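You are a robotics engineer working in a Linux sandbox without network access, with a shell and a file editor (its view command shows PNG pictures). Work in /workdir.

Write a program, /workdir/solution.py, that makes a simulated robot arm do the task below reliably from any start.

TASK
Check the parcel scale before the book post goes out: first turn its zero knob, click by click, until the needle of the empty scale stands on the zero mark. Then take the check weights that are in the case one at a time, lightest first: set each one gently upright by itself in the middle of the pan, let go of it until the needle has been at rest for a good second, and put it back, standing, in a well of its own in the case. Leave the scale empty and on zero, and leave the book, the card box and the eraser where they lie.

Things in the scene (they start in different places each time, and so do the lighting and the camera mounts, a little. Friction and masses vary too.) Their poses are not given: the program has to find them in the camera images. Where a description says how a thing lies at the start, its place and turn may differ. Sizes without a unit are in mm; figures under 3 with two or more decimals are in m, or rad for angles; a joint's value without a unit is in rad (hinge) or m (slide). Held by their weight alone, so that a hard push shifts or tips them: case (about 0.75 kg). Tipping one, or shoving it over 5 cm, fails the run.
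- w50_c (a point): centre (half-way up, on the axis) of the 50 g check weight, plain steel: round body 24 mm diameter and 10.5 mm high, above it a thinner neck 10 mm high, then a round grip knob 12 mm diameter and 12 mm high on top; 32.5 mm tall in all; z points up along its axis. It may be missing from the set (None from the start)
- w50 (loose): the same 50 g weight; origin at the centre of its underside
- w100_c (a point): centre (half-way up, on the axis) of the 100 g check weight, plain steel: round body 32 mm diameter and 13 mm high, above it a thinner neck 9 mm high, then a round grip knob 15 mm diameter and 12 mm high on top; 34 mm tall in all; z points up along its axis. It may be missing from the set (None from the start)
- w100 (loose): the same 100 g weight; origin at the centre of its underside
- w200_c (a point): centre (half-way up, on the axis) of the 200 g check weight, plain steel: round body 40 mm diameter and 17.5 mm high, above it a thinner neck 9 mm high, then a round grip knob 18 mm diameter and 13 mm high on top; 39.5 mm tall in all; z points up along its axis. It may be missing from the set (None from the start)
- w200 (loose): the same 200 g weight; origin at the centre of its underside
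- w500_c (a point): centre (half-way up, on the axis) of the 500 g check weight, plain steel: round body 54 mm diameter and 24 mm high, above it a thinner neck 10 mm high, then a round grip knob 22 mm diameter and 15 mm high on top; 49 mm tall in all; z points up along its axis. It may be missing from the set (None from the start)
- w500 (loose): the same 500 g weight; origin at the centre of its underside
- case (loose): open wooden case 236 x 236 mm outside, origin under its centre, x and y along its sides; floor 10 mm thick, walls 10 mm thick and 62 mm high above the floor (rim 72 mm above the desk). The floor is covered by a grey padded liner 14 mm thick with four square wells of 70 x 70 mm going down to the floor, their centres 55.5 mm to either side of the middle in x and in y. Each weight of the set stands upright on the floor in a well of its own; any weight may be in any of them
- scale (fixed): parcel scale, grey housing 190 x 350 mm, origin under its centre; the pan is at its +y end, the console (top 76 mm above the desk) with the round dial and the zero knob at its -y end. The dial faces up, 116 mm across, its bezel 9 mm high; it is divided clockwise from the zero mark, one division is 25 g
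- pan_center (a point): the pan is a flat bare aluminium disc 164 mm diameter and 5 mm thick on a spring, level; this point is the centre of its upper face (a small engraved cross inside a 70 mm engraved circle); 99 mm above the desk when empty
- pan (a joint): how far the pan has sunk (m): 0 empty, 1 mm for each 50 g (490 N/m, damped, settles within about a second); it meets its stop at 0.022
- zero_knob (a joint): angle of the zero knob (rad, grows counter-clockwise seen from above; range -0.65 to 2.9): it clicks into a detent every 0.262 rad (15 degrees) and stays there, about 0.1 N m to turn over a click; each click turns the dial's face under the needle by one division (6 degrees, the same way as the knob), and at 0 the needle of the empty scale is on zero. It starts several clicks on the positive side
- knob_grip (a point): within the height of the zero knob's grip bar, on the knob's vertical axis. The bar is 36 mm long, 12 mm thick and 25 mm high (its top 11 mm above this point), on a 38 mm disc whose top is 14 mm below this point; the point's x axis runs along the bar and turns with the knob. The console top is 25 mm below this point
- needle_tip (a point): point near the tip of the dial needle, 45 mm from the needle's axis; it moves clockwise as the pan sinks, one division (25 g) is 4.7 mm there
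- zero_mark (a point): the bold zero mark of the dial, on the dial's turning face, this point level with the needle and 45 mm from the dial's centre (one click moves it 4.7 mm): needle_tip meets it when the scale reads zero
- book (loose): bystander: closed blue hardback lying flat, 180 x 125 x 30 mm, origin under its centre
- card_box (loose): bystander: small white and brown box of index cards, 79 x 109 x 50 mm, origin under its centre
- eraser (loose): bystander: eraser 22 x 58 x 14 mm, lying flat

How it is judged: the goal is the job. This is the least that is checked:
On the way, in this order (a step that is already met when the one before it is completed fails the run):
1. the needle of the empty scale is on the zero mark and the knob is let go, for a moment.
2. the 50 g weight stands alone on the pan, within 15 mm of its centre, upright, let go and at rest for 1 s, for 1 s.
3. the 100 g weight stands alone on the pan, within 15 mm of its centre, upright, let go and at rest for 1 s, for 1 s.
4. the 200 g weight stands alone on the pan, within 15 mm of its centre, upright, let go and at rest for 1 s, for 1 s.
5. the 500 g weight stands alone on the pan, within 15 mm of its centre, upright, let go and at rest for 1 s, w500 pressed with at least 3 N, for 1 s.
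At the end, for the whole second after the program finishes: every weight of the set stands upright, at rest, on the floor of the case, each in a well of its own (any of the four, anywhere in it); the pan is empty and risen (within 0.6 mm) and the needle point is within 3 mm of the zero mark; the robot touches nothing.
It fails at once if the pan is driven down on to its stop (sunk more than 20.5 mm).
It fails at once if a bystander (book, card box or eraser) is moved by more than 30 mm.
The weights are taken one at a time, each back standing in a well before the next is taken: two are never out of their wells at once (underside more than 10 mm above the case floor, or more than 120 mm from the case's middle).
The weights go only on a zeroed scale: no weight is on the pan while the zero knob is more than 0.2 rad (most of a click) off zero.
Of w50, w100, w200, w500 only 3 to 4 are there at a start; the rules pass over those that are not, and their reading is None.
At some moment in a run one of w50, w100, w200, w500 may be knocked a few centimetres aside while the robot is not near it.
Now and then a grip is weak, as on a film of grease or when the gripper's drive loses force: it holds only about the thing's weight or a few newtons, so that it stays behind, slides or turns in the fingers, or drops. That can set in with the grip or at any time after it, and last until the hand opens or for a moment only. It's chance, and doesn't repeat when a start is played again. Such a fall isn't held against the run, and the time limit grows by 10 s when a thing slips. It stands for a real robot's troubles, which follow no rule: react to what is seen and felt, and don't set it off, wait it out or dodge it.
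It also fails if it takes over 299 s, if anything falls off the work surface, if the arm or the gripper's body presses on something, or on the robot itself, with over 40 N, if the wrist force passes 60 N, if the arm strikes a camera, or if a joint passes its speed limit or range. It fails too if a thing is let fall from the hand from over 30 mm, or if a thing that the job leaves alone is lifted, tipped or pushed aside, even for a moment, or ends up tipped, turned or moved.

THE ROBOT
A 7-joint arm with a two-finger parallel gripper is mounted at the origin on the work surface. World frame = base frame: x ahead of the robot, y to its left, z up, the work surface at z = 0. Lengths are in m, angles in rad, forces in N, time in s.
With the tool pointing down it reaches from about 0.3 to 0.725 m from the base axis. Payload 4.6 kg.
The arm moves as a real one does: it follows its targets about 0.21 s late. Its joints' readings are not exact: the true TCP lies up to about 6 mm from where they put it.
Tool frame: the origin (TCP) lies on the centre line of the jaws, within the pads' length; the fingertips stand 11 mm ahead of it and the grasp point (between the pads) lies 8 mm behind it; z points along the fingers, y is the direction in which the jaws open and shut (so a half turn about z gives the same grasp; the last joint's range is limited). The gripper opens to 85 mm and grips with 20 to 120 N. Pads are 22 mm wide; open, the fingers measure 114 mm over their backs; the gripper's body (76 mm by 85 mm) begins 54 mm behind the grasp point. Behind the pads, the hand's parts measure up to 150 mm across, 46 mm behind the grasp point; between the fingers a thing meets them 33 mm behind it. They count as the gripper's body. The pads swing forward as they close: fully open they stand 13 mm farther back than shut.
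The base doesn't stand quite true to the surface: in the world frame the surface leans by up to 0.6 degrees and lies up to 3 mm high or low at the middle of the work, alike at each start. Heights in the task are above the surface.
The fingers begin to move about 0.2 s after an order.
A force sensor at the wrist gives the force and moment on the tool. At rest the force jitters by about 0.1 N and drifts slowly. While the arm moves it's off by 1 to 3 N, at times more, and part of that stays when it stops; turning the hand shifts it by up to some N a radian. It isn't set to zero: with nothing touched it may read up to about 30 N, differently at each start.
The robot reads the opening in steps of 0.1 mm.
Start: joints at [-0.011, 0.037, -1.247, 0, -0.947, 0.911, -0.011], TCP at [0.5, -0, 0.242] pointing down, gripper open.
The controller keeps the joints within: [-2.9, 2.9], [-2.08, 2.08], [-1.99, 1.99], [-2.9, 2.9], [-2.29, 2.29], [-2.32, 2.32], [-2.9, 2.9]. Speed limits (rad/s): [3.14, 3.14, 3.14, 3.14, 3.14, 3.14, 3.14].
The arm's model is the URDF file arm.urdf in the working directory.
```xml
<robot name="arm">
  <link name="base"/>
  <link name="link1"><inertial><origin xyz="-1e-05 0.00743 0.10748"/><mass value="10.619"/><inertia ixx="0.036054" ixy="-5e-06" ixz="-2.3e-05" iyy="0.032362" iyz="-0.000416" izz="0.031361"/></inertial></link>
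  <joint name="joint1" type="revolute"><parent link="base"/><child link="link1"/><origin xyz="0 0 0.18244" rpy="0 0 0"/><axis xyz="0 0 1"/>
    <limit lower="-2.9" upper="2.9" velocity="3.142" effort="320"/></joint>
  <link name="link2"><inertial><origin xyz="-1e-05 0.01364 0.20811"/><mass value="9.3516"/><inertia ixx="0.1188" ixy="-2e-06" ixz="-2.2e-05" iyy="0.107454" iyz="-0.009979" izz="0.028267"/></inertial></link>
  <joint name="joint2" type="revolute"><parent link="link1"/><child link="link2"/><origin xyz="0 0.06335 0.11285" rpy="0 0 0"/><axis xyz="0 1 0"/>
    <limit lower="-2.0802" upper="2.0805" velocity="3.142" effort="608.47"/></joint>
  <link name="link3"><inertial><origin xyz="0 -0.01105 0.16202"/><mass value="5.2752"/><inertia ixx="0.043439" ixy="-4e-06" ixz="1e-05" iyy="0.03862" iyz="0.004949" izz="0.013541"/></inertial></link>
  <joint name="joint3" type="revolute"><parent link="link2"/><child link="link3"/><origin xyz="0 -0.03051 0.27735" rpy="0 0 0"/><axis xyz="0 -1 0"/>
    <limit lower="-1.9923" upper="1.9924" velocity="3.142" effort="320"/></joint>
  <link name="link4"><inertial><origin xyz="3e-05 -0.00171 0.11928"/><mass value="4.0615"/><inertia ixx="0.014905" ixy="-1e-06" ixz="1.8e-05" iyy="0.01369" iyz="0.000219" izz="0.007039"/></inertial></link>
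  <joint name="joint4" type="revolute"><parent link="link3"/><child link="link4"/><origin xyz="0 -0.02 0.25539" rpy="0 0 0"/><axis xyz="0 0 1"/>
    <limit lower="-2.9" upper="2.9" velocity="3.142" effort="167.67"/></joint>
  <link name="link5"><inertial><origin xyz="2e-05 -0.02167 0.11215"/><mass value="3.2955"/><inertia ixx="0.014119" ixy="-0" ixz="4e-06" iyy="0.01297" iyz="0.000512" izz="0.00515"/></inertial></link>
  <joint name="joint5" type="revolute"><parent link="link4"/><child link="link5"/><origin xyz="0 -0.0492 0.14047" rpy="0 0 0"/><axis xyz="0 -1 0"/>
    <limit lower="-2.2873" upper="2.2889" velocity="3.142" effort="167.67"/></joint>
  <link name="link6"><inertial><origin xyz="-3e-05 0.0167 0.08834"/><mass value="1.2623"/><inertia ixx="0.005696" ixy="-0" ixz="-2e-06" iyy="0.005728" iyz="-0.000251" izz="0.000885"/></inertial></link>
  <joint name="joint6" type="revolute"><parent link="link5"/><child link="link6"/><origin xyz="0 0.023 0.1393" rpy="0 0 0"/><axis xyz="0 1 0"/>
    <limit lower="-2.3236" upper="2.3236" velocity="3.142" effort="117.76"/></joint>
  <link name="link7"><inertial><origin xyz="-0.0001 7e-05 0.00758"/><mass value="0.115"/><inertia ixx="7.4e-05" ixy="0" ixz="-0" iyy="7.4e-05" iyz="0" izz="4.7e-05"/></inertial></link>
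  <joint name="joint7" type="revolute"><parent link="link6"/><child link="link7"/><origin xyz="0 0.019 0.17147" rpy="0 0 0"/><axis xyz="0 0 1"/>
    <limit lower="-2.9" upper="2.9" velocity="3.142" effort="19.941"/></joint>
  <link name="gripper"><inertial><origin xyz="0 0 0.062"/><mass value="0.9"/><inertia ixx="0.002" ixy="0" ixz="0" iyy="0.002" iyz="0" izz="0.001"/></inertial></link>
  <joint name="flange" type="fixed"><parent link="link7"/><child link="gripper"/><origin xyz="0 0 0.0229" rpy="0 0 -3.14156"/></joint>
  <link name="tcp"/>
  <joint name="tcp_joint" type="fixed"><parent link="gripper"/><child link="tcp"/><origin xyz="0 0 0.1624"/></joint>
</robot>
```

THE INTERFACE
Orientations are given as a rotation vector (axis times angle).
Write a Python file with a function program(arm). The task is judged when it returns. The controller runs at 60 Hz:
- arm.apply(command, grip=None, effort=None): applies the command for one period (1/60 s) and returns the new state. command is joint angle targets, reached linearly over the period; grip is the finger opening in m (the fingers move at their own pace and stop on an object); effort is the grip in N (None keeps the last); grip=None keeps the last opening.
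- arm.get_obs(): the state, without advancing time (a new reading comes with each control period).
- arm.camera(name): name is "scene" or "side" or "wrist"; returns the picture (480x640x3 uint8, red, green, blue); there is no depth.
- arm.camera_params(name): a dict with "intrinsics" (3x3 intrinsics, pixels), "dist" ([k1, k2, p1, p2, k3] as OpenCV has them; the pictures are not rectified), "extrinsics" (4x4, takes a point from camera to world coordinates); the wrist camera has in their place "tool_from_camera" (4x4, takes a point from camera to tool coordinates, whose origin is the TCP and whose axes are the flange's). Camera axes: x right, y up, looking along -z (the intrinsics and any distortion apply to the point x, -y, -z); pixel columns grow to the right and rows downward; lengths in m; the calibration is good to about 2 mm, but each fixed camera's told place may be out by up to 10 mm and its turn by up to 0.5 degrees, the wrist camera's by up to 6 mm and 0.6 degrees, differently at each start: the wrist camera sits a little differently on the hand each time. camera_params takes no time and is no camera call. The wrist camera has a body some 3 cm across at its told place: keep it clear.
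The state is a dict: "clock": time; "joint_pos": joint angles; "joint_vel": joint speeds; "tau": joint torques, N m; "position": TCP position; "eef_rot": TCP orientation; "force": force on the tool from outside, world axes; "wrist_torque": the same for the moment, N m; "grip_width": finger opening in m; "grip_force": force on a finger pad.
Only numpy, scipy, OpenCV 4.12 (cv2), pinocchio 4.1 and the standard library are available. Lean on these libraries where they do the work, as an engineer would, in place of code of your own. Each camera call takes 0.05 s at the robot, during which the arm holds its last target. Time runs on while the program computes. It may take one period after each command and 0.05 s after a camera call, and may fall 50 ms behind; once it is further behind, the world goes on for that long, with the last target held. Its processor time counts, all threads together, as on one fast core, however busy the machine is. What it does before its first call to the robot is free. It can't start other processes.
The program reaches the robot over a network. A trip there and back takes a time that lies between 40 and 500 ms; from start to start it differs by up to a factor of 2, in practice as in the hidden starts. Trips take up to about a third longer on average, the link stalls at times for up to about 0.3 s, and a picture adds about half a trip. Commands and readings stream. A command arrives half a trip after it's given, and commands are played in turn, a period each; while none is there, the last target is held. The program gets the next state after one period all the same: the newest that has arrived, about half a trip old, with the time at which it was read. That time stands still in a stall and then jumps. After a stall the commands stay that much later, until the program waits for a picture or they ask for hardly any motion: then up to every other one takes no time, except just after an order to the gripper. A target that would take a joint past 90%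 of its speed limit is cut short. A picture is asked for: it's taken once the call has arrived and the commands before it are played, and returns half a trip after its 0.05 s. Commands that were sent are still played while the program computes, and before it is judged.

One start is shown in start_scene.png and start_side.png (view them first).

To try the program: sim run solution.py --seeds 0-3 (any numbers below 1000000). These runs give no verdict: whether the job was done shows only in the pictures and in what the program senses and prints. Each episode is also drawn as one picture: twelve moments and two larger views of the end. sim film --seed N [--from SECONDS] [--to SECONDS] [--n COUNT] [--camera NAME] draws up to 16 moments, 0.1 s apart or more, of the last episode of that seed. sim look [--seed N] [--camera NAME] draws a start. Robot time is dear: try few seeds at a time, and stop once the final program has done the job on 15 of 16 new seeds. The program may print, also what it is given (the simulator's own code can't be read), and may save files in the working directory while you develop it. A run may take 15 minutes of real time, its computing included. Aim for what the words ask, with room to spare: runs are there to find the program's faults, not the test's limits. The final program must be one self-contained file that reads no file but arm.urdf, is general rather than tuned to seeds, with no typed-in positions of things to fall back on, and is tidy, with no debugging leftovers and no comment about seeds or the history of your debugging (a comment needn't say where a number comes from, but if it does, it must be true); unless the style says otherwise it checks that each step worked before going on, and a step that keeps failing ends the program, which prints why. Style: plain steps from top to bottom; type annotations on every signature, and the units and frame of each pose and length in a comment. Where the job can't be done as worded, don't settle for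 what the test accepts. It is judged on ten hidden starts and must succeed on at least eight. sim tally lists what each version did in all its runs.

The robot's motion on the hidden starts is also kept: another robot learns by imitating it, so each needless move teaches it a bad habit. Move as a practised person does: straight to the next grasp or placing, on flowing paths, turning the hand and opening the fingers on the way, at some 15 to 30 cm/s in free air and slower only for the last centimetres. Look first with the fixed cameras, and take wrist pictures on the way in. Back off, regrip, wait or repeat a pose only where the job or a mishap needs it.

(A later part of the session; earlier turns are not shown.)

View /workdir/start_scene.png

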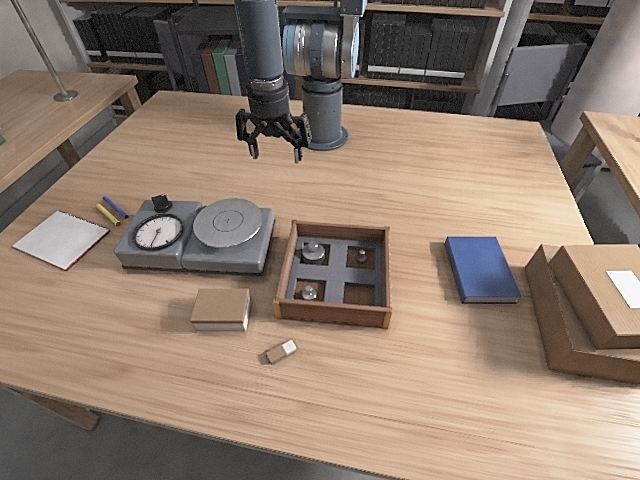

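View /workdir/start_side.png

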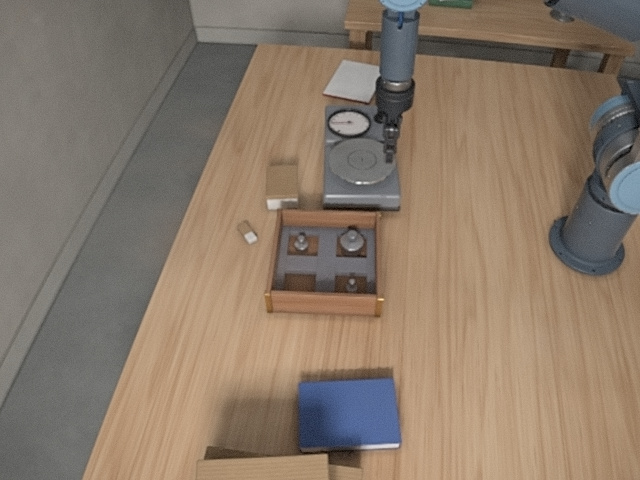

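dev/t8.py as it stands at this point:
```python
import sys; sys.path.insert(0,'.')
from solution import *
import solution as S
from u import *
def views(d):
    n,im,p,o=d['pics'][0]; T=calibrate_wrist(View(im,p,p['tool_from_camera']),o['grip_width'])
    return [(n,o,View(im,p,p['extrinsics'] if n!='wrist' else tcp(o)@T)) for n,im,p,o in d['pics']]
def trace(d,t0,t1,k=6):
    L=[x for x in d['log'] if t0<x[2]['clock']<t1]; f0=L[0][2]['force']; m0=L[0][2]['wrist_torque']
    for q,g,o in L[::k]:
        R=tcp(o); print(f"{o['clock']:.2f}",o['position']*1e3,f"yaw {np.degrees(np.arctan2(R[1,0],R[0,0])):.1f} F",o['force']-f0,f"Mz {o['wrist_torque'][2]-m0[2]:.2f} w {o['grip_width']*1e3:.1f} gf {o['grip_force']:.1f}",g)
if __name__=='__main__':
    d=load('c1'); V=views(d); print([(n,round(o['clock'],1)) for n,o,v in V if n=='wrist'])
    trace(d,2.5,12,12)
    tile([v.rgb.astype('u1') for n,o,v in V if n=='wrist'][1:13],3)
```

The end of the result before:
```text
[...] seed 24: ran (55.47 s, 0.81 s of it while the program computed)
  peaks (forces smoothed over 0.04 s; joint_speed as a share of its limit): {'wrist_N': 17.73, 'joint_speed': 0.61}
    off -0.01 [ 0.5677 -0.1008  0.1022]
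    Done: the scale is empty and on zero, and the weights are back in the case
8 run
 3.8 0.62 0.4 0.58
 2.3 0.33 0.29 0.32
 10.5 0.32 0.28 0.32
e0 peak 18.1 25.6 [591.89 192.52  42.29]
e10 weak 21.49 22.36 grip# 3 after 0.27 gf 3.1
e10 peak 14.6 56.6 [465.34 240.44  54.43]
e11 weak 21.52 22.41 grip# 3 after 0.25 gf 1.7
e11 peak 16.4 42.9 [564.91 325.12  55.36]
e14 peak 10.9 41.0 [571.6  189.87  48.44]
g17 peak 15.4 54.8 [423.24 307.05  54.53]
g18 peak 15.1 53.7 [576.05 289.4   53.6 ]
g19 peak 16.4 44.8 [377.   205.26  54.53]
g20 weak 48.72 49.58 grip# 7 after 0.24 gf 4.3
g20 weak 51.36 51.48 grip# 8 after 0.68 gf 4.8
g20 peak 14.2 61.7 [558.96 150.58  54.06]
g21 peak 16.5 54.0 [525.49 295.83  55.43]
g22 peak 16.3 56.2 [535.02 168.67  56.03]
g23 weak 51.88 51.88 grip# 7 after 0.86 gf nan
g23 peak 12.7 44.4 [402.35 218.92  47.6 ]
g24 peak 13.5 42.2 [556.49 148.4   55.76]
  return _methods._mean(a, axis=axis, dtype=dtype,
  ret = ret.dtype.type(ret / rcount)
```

```bash
cd /workdir; cp solution.py dev/v2.py; cat > dev/t17.py <<'E'
from t8 import *
import io,contextlib
def lying_outline(view,weight,centre,yaw,pitch):
    axis=np.r_[np.cos(pitch)*heading(yaw),np.sin(pitch)]; base=centre-axis*weight.body_top/2
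    sight=view.eye-centre; side=np.cross(axis,sight); side/=np.linalg.norm(side); near=np.cross(side,axis)
    a=np.linspace(-1.2,1.2,7)[:,None]; parts=[]
    for r,lo,hi in((weight.body_radius,0,weight.body_top),(weight.knob_radius,weight.knob_bottom,weight.knob_top)):
        for s in(1,-1):
            parts.append((base+s*r*side+np.linspace(lo+.0015,hi-.0015,5)[:,None]*axis,np.tile(axis,(5,1))))
        for h in(lo,hi):
            b=a if r==weight.body_radius else a[1::2]
            parts.append((base+h*axis+r*(np.cos(b)*near+np.sin(b)*side),np.cos(b)*side-np.sin(b)*near))
    return join(*parts)
def rest_pitch(w): return -np.arctan((w.body_radius-w.knob_radius)/(w.knob_top-w.body_top)) if w.grams==50 else 0
def find_lying(view,weight,places):
    places=places+(0,0,weight.body_radius); C=[]
    tiles=np.unique(np.round(places[:,:2]/0.08),axis=0,return_inverse=True)[1]
    for t in range(tiles.max()+1):
        P=places[tiles==t]; m=P.mean(0)
        for yaw in np.radians(np.arange(0,360,15)):
            sc=edge_scores(view,view.colour,lying_outline(view,weight,m,yaw,-0.1),P-m,3.0); i=sc.argmax(); C.append((sc[i],P[i],yaw))
    C.sort(key=lambda c:-c[0]); R=[]; sh=at_height(grid(0.002,0.0005).reshape(-1,2),0)
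    for s0,p,y in C[:12]:
        best=(-1,)
        for yaw in y+np.radians([-10,-5,0,5,10]):
            for pitch in np.radians([-15,0,15,30]):
                sc=edge_scores(view,view.colour,lying_outline(view,weight,p,yaw,pitch),sh,3.0); i=sc.argmax()
                if sc[i]>best[0]: best=(sc[i],p+sh[i],yaw,pitch,s0)
        R.append(best)
    R.sort(key=lambda c:-c[0]); return R
def setup(f):
    d=load(f); V=views(d); sc=V[1][2]; dial=find_dial(sc,REACH_CENTRE,REACH_HALF,0); w=[(o,v) for n,o,v in V if n=='wrist']
    pan=find_pan(w[2][1],find_pan_roughly(sc,dial[:2],0.2)); case=find_case(w[3][1],find_case_roughly([sc,V[2][2]]))
    with contextlib.redirect_stdout(io.StringIO()): found=find_weights(w[3][1],case)
    desk=Desk(dial,pan,needle_heading(sc,dial),case,{k:x[0] for k,x in found.items()},{k:x[1] for k,x in found.items()})
    return desk,[(o,v) for o,v in w[4:] if o['position'][2]>0.23 and o['grip_width']>0.07]
if __name__=='__main__':
  W=[]
  for f,wi in(('f12',0),('f13',0),('f15',0),('f16',0),('g23',2)):
    desk,L=setup(f); w=WEIGHTS[wi]
    for o,v in L[:3]:
        t=time.time(); P=desk.standing_places(w,o['position'],0.12,0.002); R=find_lying(v,w,P); b=R[0]
        far=[r[0] for r in R if np.linalg.norm(r[1]-b[1])>0.02]
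        print(f,round(b[0],2),round(b[4],2),b[1]*1e3,np.degrees(b[2:4]),np.round(far[:1],2),'stand',round(find_weight(v,w,P)[1],2),round(time.time()-t,1)); W.append(draw(v,[lying_outline(v,w,*b[1:4])[0]],3,50))
  tile(W,6)
  d=load('s0')
  class A:
    def get_obs(s): return d['obs']
    def camera(s,n): return d[n][0]
    def camera_params(s,n): return d[n][1]
    def apply(s,q,*a): return d['obs']
  for x,y in((0.55,-0.08),(0.62,-0.08)):
   for yaw in(-1.2,-1.57,-1.9):
    r=Robot(A())
    try: r.go((np.array([x,y+.05,0.17,yaw,0]),.2),(np.array([x,y,0.15,yaw,1.3]),.2),(np.array([x,y,0.115,yaw,1.3]),.2)); print(x,yaw,r.joints)
    except Failure as e: print(e,r.joints)
E
python3 dev/t17.py
```

View /workdir/dev/a.png

```text
f12 0.46 0.29 [652.28 130.52  22.06] [345.  15.] [0.38] stand 0.38 1.8
f12 0.47 0.27 [653.31 129.81  22.06] [-10.  15.] [0.37] stand 0.34 1.8
f12 0.39 0.32 [670.44 107.83  36.06] [170.   0.] [0.35] stand 0.27 1.7
f13 0.47 0.37 [411.99 304.22  21.93] [155. -15.] [0.36] stand 0.45 1.8
f13 0.35 0.25 [531.25 -37.89  64.89] [250. -15.] [0.32] stand 0.25 1.9
f13 0.47 0.38 [412.3  304.32  21.93] [155. -15.] [0.35] stand 0.48 1.7
f15 0.35 0.29 [503.  -73.5  13.1] [350.  15.] [0.35] stand 0.31 1.7
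f15 0.36 0.27 [539.   -18.08  65.95] [235. -15.] [0.34] stand 0.3 1.9
f15 0.34 0.3 [514.18 352.45  85.1 ] [  5. -15.] [0.32] stand 0.27 1.9
f16 0.34 0.29 [503.59 110.64  85.12] [110. -15.] [0.33] stand 0.35 1.9
f16 0.36 0.25 [552.18 195.1   23.12] [275.   0.] [0.32] stand 0.36 1.8
f16 0.34 0.29 [465.37 334.38  85.12] [ 5. 15.] [0.34] stand 0.26 1.7
g23 0.31 0.25 [593.01 -81.67 117.61] [110.  30.] [0.3] stand 0.4 1.9
g23 0.38 0.27 [543.28 189.53  47.12] [95. 30.] [0.35] stand 0.31 1.9
g23 0.41 0.29 [385.35 231.36  33.12] [ 0. 30.] [0.36] stand 0.3 1.7
0.55 -1.2 [ 0.74  0.61 -1.62 -1.13 -1.23  0.45  2.31]
0.55 -1.57 [ 0.59  0.83 -1.23 -1.02 -0.93  0.99  2.24]
0.55 -1.9 [ 0.44  1.07 -0.86 -0.96 -0.65  1.48  2.22]
0.62 -1.2 [ 0.64  0.73 -1.45 -1.19 -1.1   0.53  2.22]
0.62 -1.57 [ 0.52  0.99 -1.   -1.09 -0.76  1.14  2.14]
0.62 -1.9 [ 0.37  1.32 -0.51 -1.05 -0.39  1.74  2.08]
```

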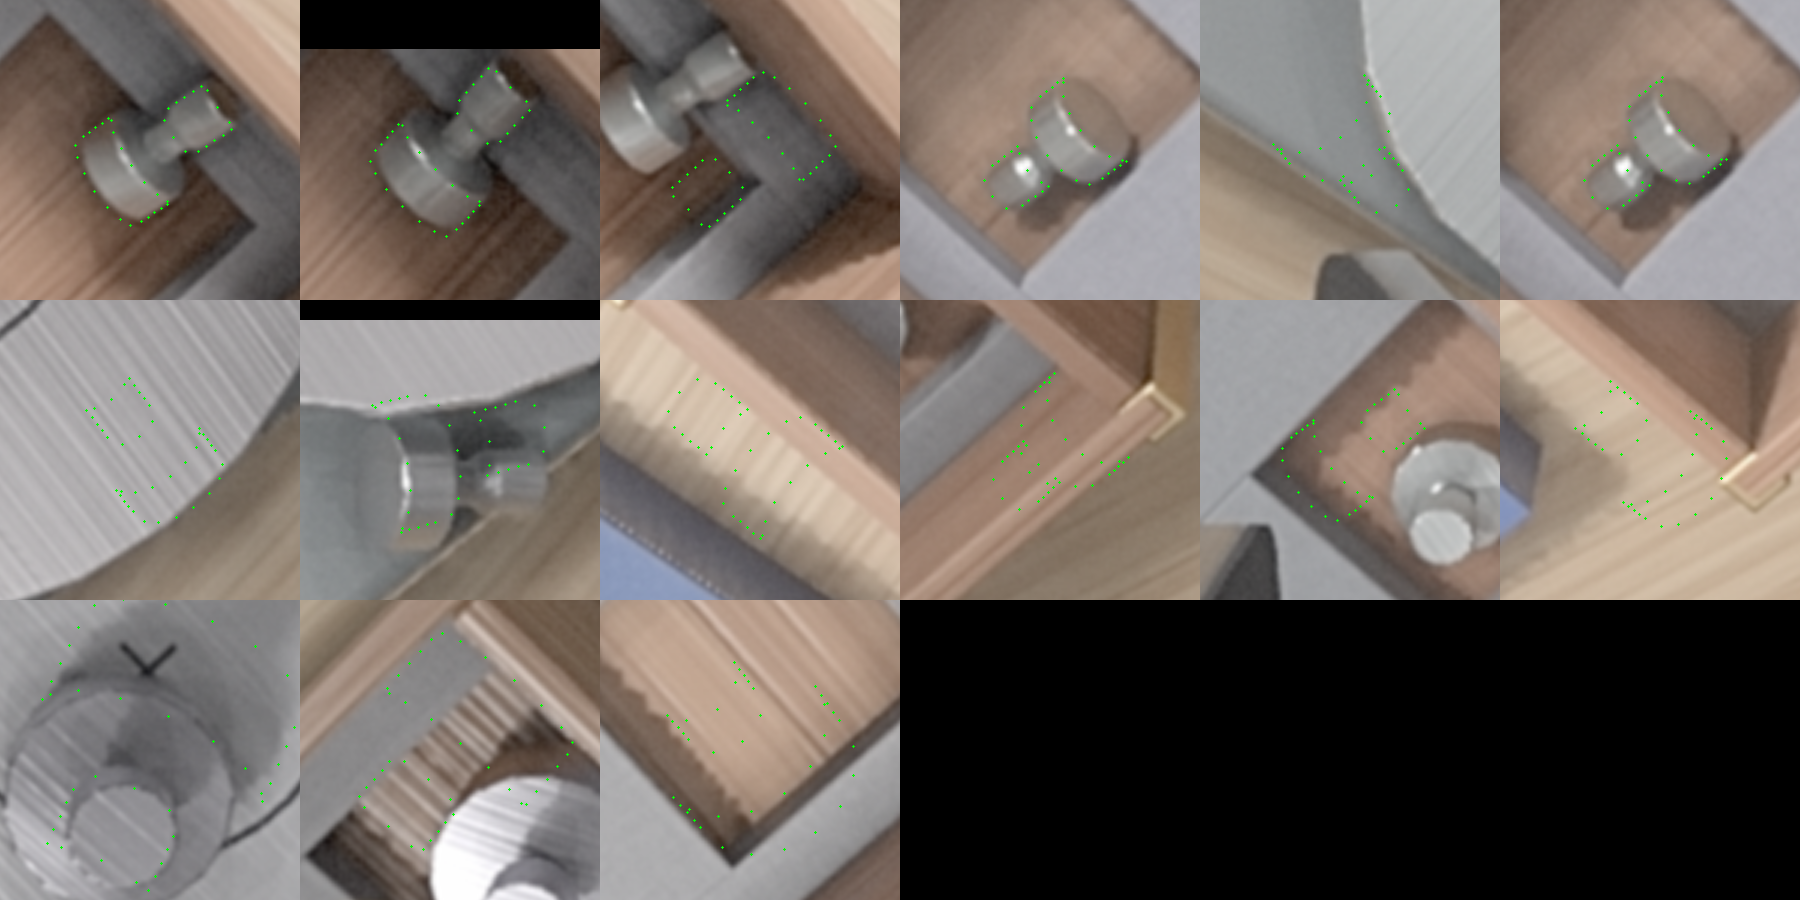

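```bash
cd /workdir; cat > dev/t18.py <<'E'
from t17 import *
def lying_outline(view,weight,centre,yaw,pitch):
    axis=np.r_[np.cos(pitch)*heading(yaw),np.sin(pitch)]; base=centre-axis*weight.body_top/2
    sight=view.eye-centre; side=np.cross(axis,sight); side/=np.linalg.norm(side); near=np.cross(side,axis)
    parts=[]
    for r,lo,hi,n in((weight.body_radius,0,weight.body_top,8),(weight.knob_radius,weight.knob_bottom,weight.knob_top,5)):
        for s in(1,-1):
            parts.append((base+s*r*side+np.linspace(lo+.0015,hi-.0015,5)[:,None]*axis,np.tile(axis,(5,1))))
        b=np.linspace(-1.2,1.2,n)[:,None]
        for h in(lo,hi):
            parts.append((base+h*axis+r*(np.cos(b)*near+np.sin(b)*side),np.cos(b)*side-np.sin(b)*near))
    return join(*parts)
def spots(view,w,P,n=8):
    sh=np.log(view.light+15)*60
    gx,gy=cv2.Sobel(sh,-1,1,0)/8,cv2.Sobel(sh,-1,0,1)/8
    m=np.hypot(gx,gy); k=1/np.sqrt(1+(m/6)**2); gx*=k;gy*=k
    a,b,c=(cv2.GaussianBlur(x,(0,0),4) for x in(gx*gx,gx*gy,gy*gy))
    e=cv2.GaussianBlur((a+c)/2-np.hypot((a-c)/2,b),(0,0),8)
    uv=view.project(P+(0,0,w.body_radius)); s=sample(e,uv[None])[0]*in_picture(uv); out=[]
    for _ in range(n):
        i=s.argmax(); out.append((P[i],s[i])); s=s*(np.linalg.norm(uv-uv[i],axis=1)>35)
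    return out,e
def dense(view,w,P):
    P=P+(0,0,w.body_radius); m=P.mean(0); C=[]
    for yaw in np.radians(np.arange(0,360,15)):
      for pitch in (-0.25,0,0.25):
        sc=edge_scores(view,view.colour,lying_outline(view,w,m,yaw,pitch),P-m,3.0); i=sc.argmax(); C.append((sc[i],P[i],yaw,pitch))
    C.sort(key=lambda c:-c[0]); best=(-1,); sh=np.concatenate([at_height(grid(0.0015,0.0005).reshape(-1,2),z) for z in(0,)])
    for s0,p,y,pt in C[:3]:
        for yaw in y+np.radians([-8,-4,0,4,8]):
            for pitch in pt+np.radians([-7,0,7]):
                sc=edge_scores(view,view.colour,lying_outline(view,w,p,yaw,pitch),sh,3.0); i=sc.argmax()
                if sc[i]>best[0]: best=(sc[i],p+sh[i],yaw,pitch)
    return best
W=[];W2=[]
for f,wi in(('f12',0),('f13',0),('f15',0),('f16',0),('g23',2)):
    desk,L=setup(f); w=WEIGHTS[wi]
    for o,v in L[:3]:
        t=time.time(); P=desk.standing_places(w,o['position'],0.13,0.002); S_,e=spots(v,w,P,6)
        R=[dense(v,w,desk.standing_places(w,p,0.018,0.0012)) for p,s in S_]; j=np.argmax([r[0] for r in R]); b=R[j]
        print(f,np.array([s for p,s in S_]),np.array([r[0] for r in R]),b[1]*1e3,np.degrees(b[2:]),round(time.time()-t,1)); W.append(draw(v,[lying_outline(v,w,*b[1:4])[0]],3,50))
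        im=v.rgb.astype('u1').copy()
        for k,(p,s) in enumerate(S_): cv2.putText(im,str(k),tuple(v.project(p+(0,0,w.body_radius)).astype(int).tolist()),0,0.7,(255,0,0),2)
        W2.append(cv2.resize(im,None,fx=.75,fy=.75))
tile(W,6); tile(W2,3,'dev/b.png')
E
python3 dev/t18.py
```

View /workdir/dev/a.png

View /workdir/dev/b.png

```text
f12 [4.61 3.72 3.47 2.96 2.92 2.7 ] [0.49 0.34 0.29 0.29 0.33 0.35] [654.08 129.92  22.06] [349.    21.32] 2.0
f12 [5.22 3.95 3.65 3.6  3.06 2.97] [0.5  0.34 0.33 0.51 0.32 0.3 ] [655.51 129.81  22.06] [349.    21.32] 2.0
f12 [5.05 3.12 3.07 3.03 2.9  2.75] [0.46 0.27 0.34 0.33 0.31 0.28] [654.84 130.53  22.06] [345.    21.32] 2.0
f13 [3.8  2.78 2.68 2.56 2.33 2.24] [0.41 0.28 0.37 0.33 0.32 0.32] [412.39 304.62  21.93] [158.   -14.32] 1.9
f13 [2.21 2.15 2.14 2.12 2.03 1.83] [0.34 0.28 0.28 0.3  0.29 0.28] [470.35 143.11  35.93] [60.   21.32] 1.8
f13 [3.87 2.99 2.42 2.38 2.3  2.25] [0.38 0.39 0.32 0.28 0.31 0.34] [535.5  268.62  21.93] [ 68.   -21.32] 1.9
f15 [3.63 2.62 2.21 1.86 1.49 1.27] [0.23 0.29 0.29 0.27 0.29 0.31] [503.4 -73.8  13.1] [349.     7.32] 2.2
f15 [4.17 2.49 2.01 1.84 1.81 1.41] [0.36 0.3  0.3  0.28 0.28 0.33] [536.3  -14.98  65.95] [221.    -7.32] 2.1
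f15 [2.75 2.39 2.03 1.96 1.86 1.86] [0.42 0.23 0.27 0.33 0.28 0.3 ] [552.58 347.65  85.1 ] [180.    14.32] 2.1
f16 [3.62 3.4  3.2  3.03 2.71 2.54] [0.31 0.23 0.27 0.29 0.24 0.28] [579.59  13.14  13.12] [176.   -14.32] 2.1
f16 [3.77 3.16 2.96 2.74 2.25 1.95] [0.3  0.29 0.26 0.26 0.31 0.31] [505.98 186.5   23.12] [341.    14.32] 1.9
f16 [2.41 2.1  2.1  1.93 1.92 1.87] [0.34 0.28 0.28 0.28 0.31 0.28] [659.57 386.38  13.12] [195.    21.32] 2.1
g23 [3.24 2.65 2.4  2.27 1.85 1.78] [0.33 0.19 0.18 0.26 0.22 0.32] [589.71 -82.27 117.61] [274.   -21.32] 2.2
g23 [4.63 3.46 2.98 2.83 2.8  2.32] [0.38 0.3  0.42 0.29 0.35 0.31] [518.58 203.13  33.12] [ 11.   -21.32] 1.7
g23 [3.83 3.45 3.42 3.26 3.12 2.86] [0.28 0.28 0.35 0.28 0.33 0.34] [510.35 191.26  47.12] [109.    14.32] 2.0
```

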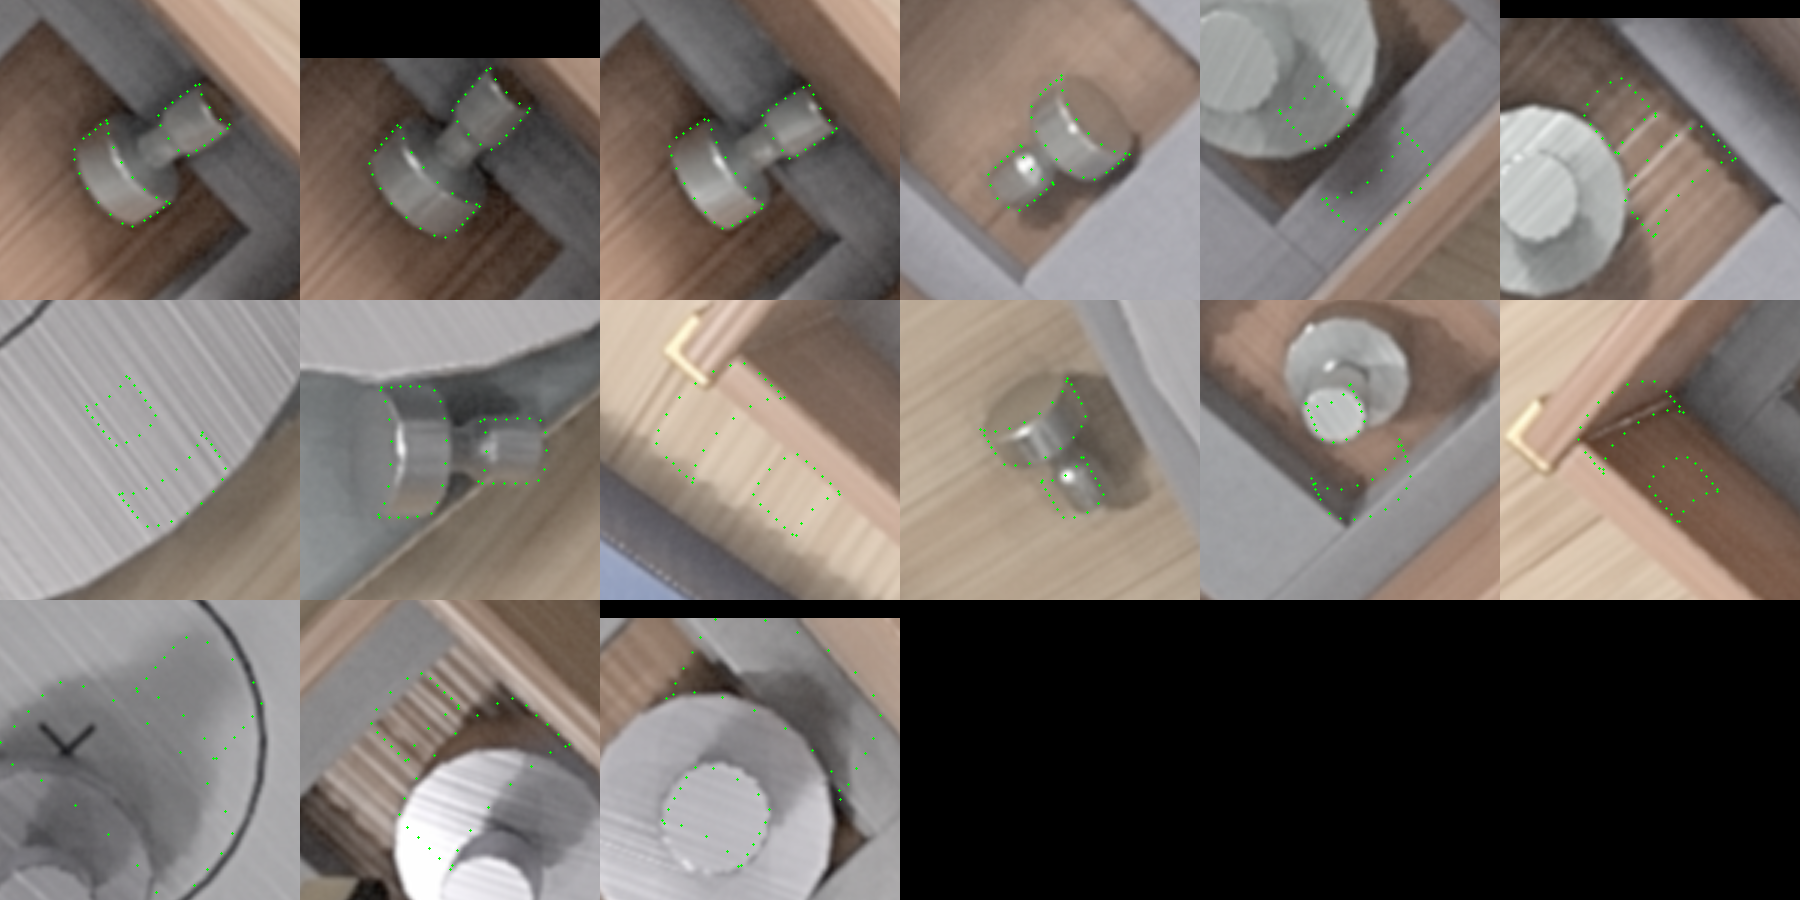

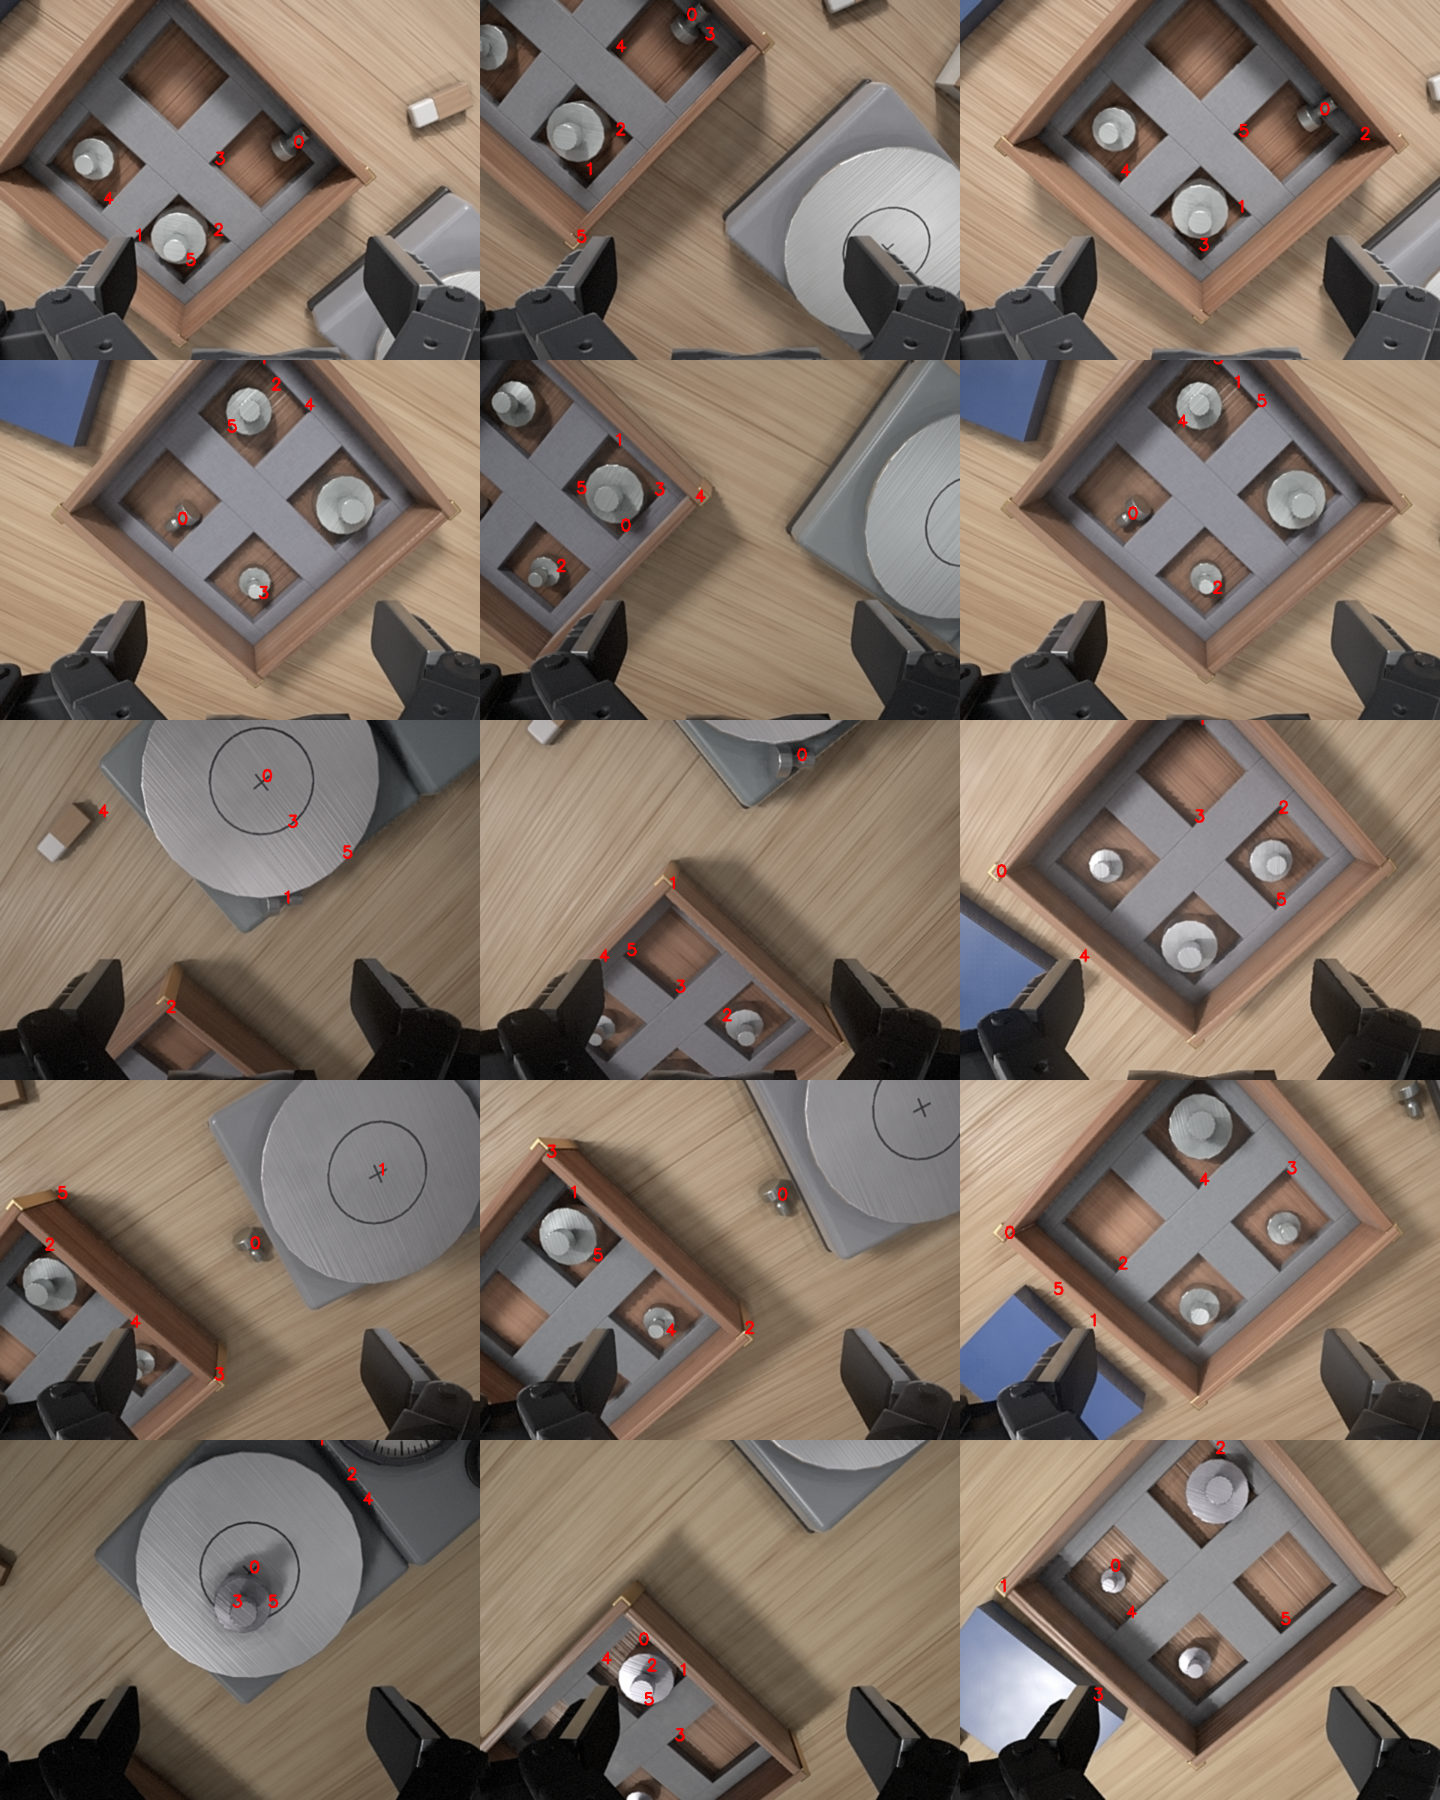

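```bash
cd /workdir; cat > dev/t19.py <<'E'
from t8 import *
trace(load('e0'),25.0,26.0,6); print(); trace(load('g17'),54.2,55.6,6)
for f in ['e0','e10','e11','e14']+[f'g{s}' for s in range(17,25)]:
    L=load(f)['log']; out=[]
    for i in range(60,len(L)-40):
        if L[i-1][1]==0 and L[i][1]>0 and L[i][2]['position'][1]>-0.2:
            F=np.array([x[2]['force'][2] for x in L[i:i+40]]); out.append(('P' if L[i][2]['position'][2]>0.1 else 'W')+f"{F[3:9].mean()-F[-6:].mean():.1f}")
    print(f,' '.join(out))
E
python3 dev/t19.py; grep -n -B3 -A3 " 10.5 0.32" dev/g.txt
```

```text
25.01 [591.87 192.52  53.27] yaw -36.0 F [0. 0. 0.] Mz 0.00 w 10.5 gf 21.2 0.0
25.11 [591.7  192.46  49.23] yaw -36.0 F [ 0.28  0.55 -0.53] Mz 0.01 w 10.5 gf 21.2 0.0
25.22 [591.61 192.44  45.45] yaw -36.0 F [0.22 0.22 0.09] Mz 0.01 w 10.5 gf 21.2 0.0
25.32 [591.62 192.44  43.15] yaw -36.0 F [ 0.02  0.53 -0.07] Mz 0.01 w 10.5 gf 21.2 0.0
25.42 [591.74 192.47  42.36] yaw -36.0 F [-1.23 -1.24 12.02] Mz 0.01 w 10.5 gf 22.0 0.028
25.51 [591.86 192.51  42.31] yaw -36.0 F [-2.59 -1.4  15.87] Mz 0.00 w 10.6 gf 22.3 0.028
25.62 [591.89 192.52  42.29] yaw -36.0 F [-3.1  -1.57 17.58] Mz 0.00 w 10.6 gf 22.5 0.028
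25.72 [591.91 192.53  41.59] yaw -36.0 F [-0.13  0.67  0.74] Mz 0.00 w 21.4 gf 0.0 0.028
25.78 [591.71 192.48  41.25] yaw -36.0 F [0.21 0.66 0.81] Mz 0.00 w 27.9 gf 0.0 0.043
25.78 [591.71 192.48  41.25] yaw -36.0 F [0.21 0.66 0.81] Mz 0.00 w 27.9 gf 0.0 0.043

54.21 [423.14 306.85  77.76] yaw -42.0 F [0. 0. 0.] Mz 0.00 w 38.0 gf 0.0 0.038
54.31 [423.04 306.83  68.38] yaw -42.0 F [ 0.41  0.08 -0.75] Mz 0.02 w 38.0 gf 0.0 0.038
54.42 [423.08 306.87  61.22] yaw -42.0 F [ 0.62  0.48 -0.12] Mz 0.00 w 38.0 gf 0.0 0.038
54.51 [423.11 306.91  57.54] yaw -42.0 F [ 0.25 -0.23 -0.06] Mz 0.01 w 38.0 gf 0.0 0.0
54.61 [423.18 306.97  55.59] yaw -42.0 F [ 0.26 -0.08  0.03] Mz 0.01 w 38.0 gf 0.0 0.0
54.72 [423.25 307.02  54.78] yaw -42.0 F [0.52 0.29 0.13] Mz 0.01 w 34.4 gf 0.0 0.0
54.82 [423.24 307.03  54.55] yaw -42.0 F [ 0.48  0.82 12.39] Mz 0.01 w 20.9 gf 21.0 0.0
55.04 [423.25 307.06  54.53] yaw -42.0 F [-0.63 -0.77 14.25] Mz 0.01 w 20.9 gf 21.1 0.0
55.14 [423.26 307.06  54.54] yaw -42.0 F [-0.72 -0.78 14.36] Mz 0.02 w 20.9 gf 21.1 0.0
55.24 [423.25 307.05  54.53] yaw -42.0 F [-0.76 -0.68 14.21] Mz 0.01 w 20.9 gf 21.1 0.0
55.33 [423.15 306.98  54.74] yaw -42.0 F [ 0.93  0.12 -5.12] Mz 0.02 w 20.9 gf 19.8 0.0
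55.43 [421.45 305.78  58.33] yaw -42.0 F [ 0.12 -0.46 -6.57] Mz 0.01 w 20.9 gf 19.8 0.0
55.54 [421.97 306.14  72.58] yaw -42.0 F [ 0.1   0.44 -5.99] Mz 0.00 w 20.9 gf 19.8 0.0
e0 P-0.5 W12.7 P-0.9 W22.5 P0.0 W-2.0 P-0.7 W9.3
e10 P-0.1 P-0.0 W-0.4 P-0.6 W2.2 P0.4 W-1.5 P0.4 W-4.8
e11 P0.3 P-0.1 W-0.3 P1.1 W-0.7 P1.2 W-4.9
e14 P-0.5 W-0.0 P0.1 W-0.7 P0.4 W-1.4
g17 P-0.1 W-0.4 P1.2 W-0.9 P0.1 W-1.7 P1.1 W-4.5
g18 P0.6 W-0.3 P0.2 W-0.8 P0.9 W-1.8 P-0.1 W-5.1
g19 P0.7 W-0.2 P-0.5 W3.4 P0.9 W-5.1
g20 P-0.1 W-0.4 P0.1 W-0.7 P-0.5 P0.1 P-0.4 W4.6 P-0.7 W-0.1
g21 P1.0 W-0.1 P-0.2 W-0.5 P0.2 W-1.9 P1.4 W-5.0
g22 P-0.6 W6.3 P1.3 W-0.8 P0.4 W-1.8 P0.8 W-4.4
g23 P0.8 W-0.7 P1.4 W-1.1 P1.1 P-0.2
g24 P0.1 W-0.3 P-0.9 W17.4 P0.4 W-4.5
239-      grip [0.583 0.246 0.041 0.524 0.   ] 0.0
240-      slide [ -0.9  -0.5 -29.5] -0.2 0.42 0.42 0.32
241-    The 50 g weight reads about 48 g [1.  0.3 0. ] 0.42
242:      slide [ -1.7  -0.3 -29.8] 10.5 0.32 0.28 0.32
243-      grip [0.689 0.224 0.047 0.524 0.   ] 0.0
244-    200 [0.6874 0.224  0.0106] [ 1.7 -0.4] 0.98
245-      grip [0.687 0.224 0.046 0.524 0.   ] 0.0
```

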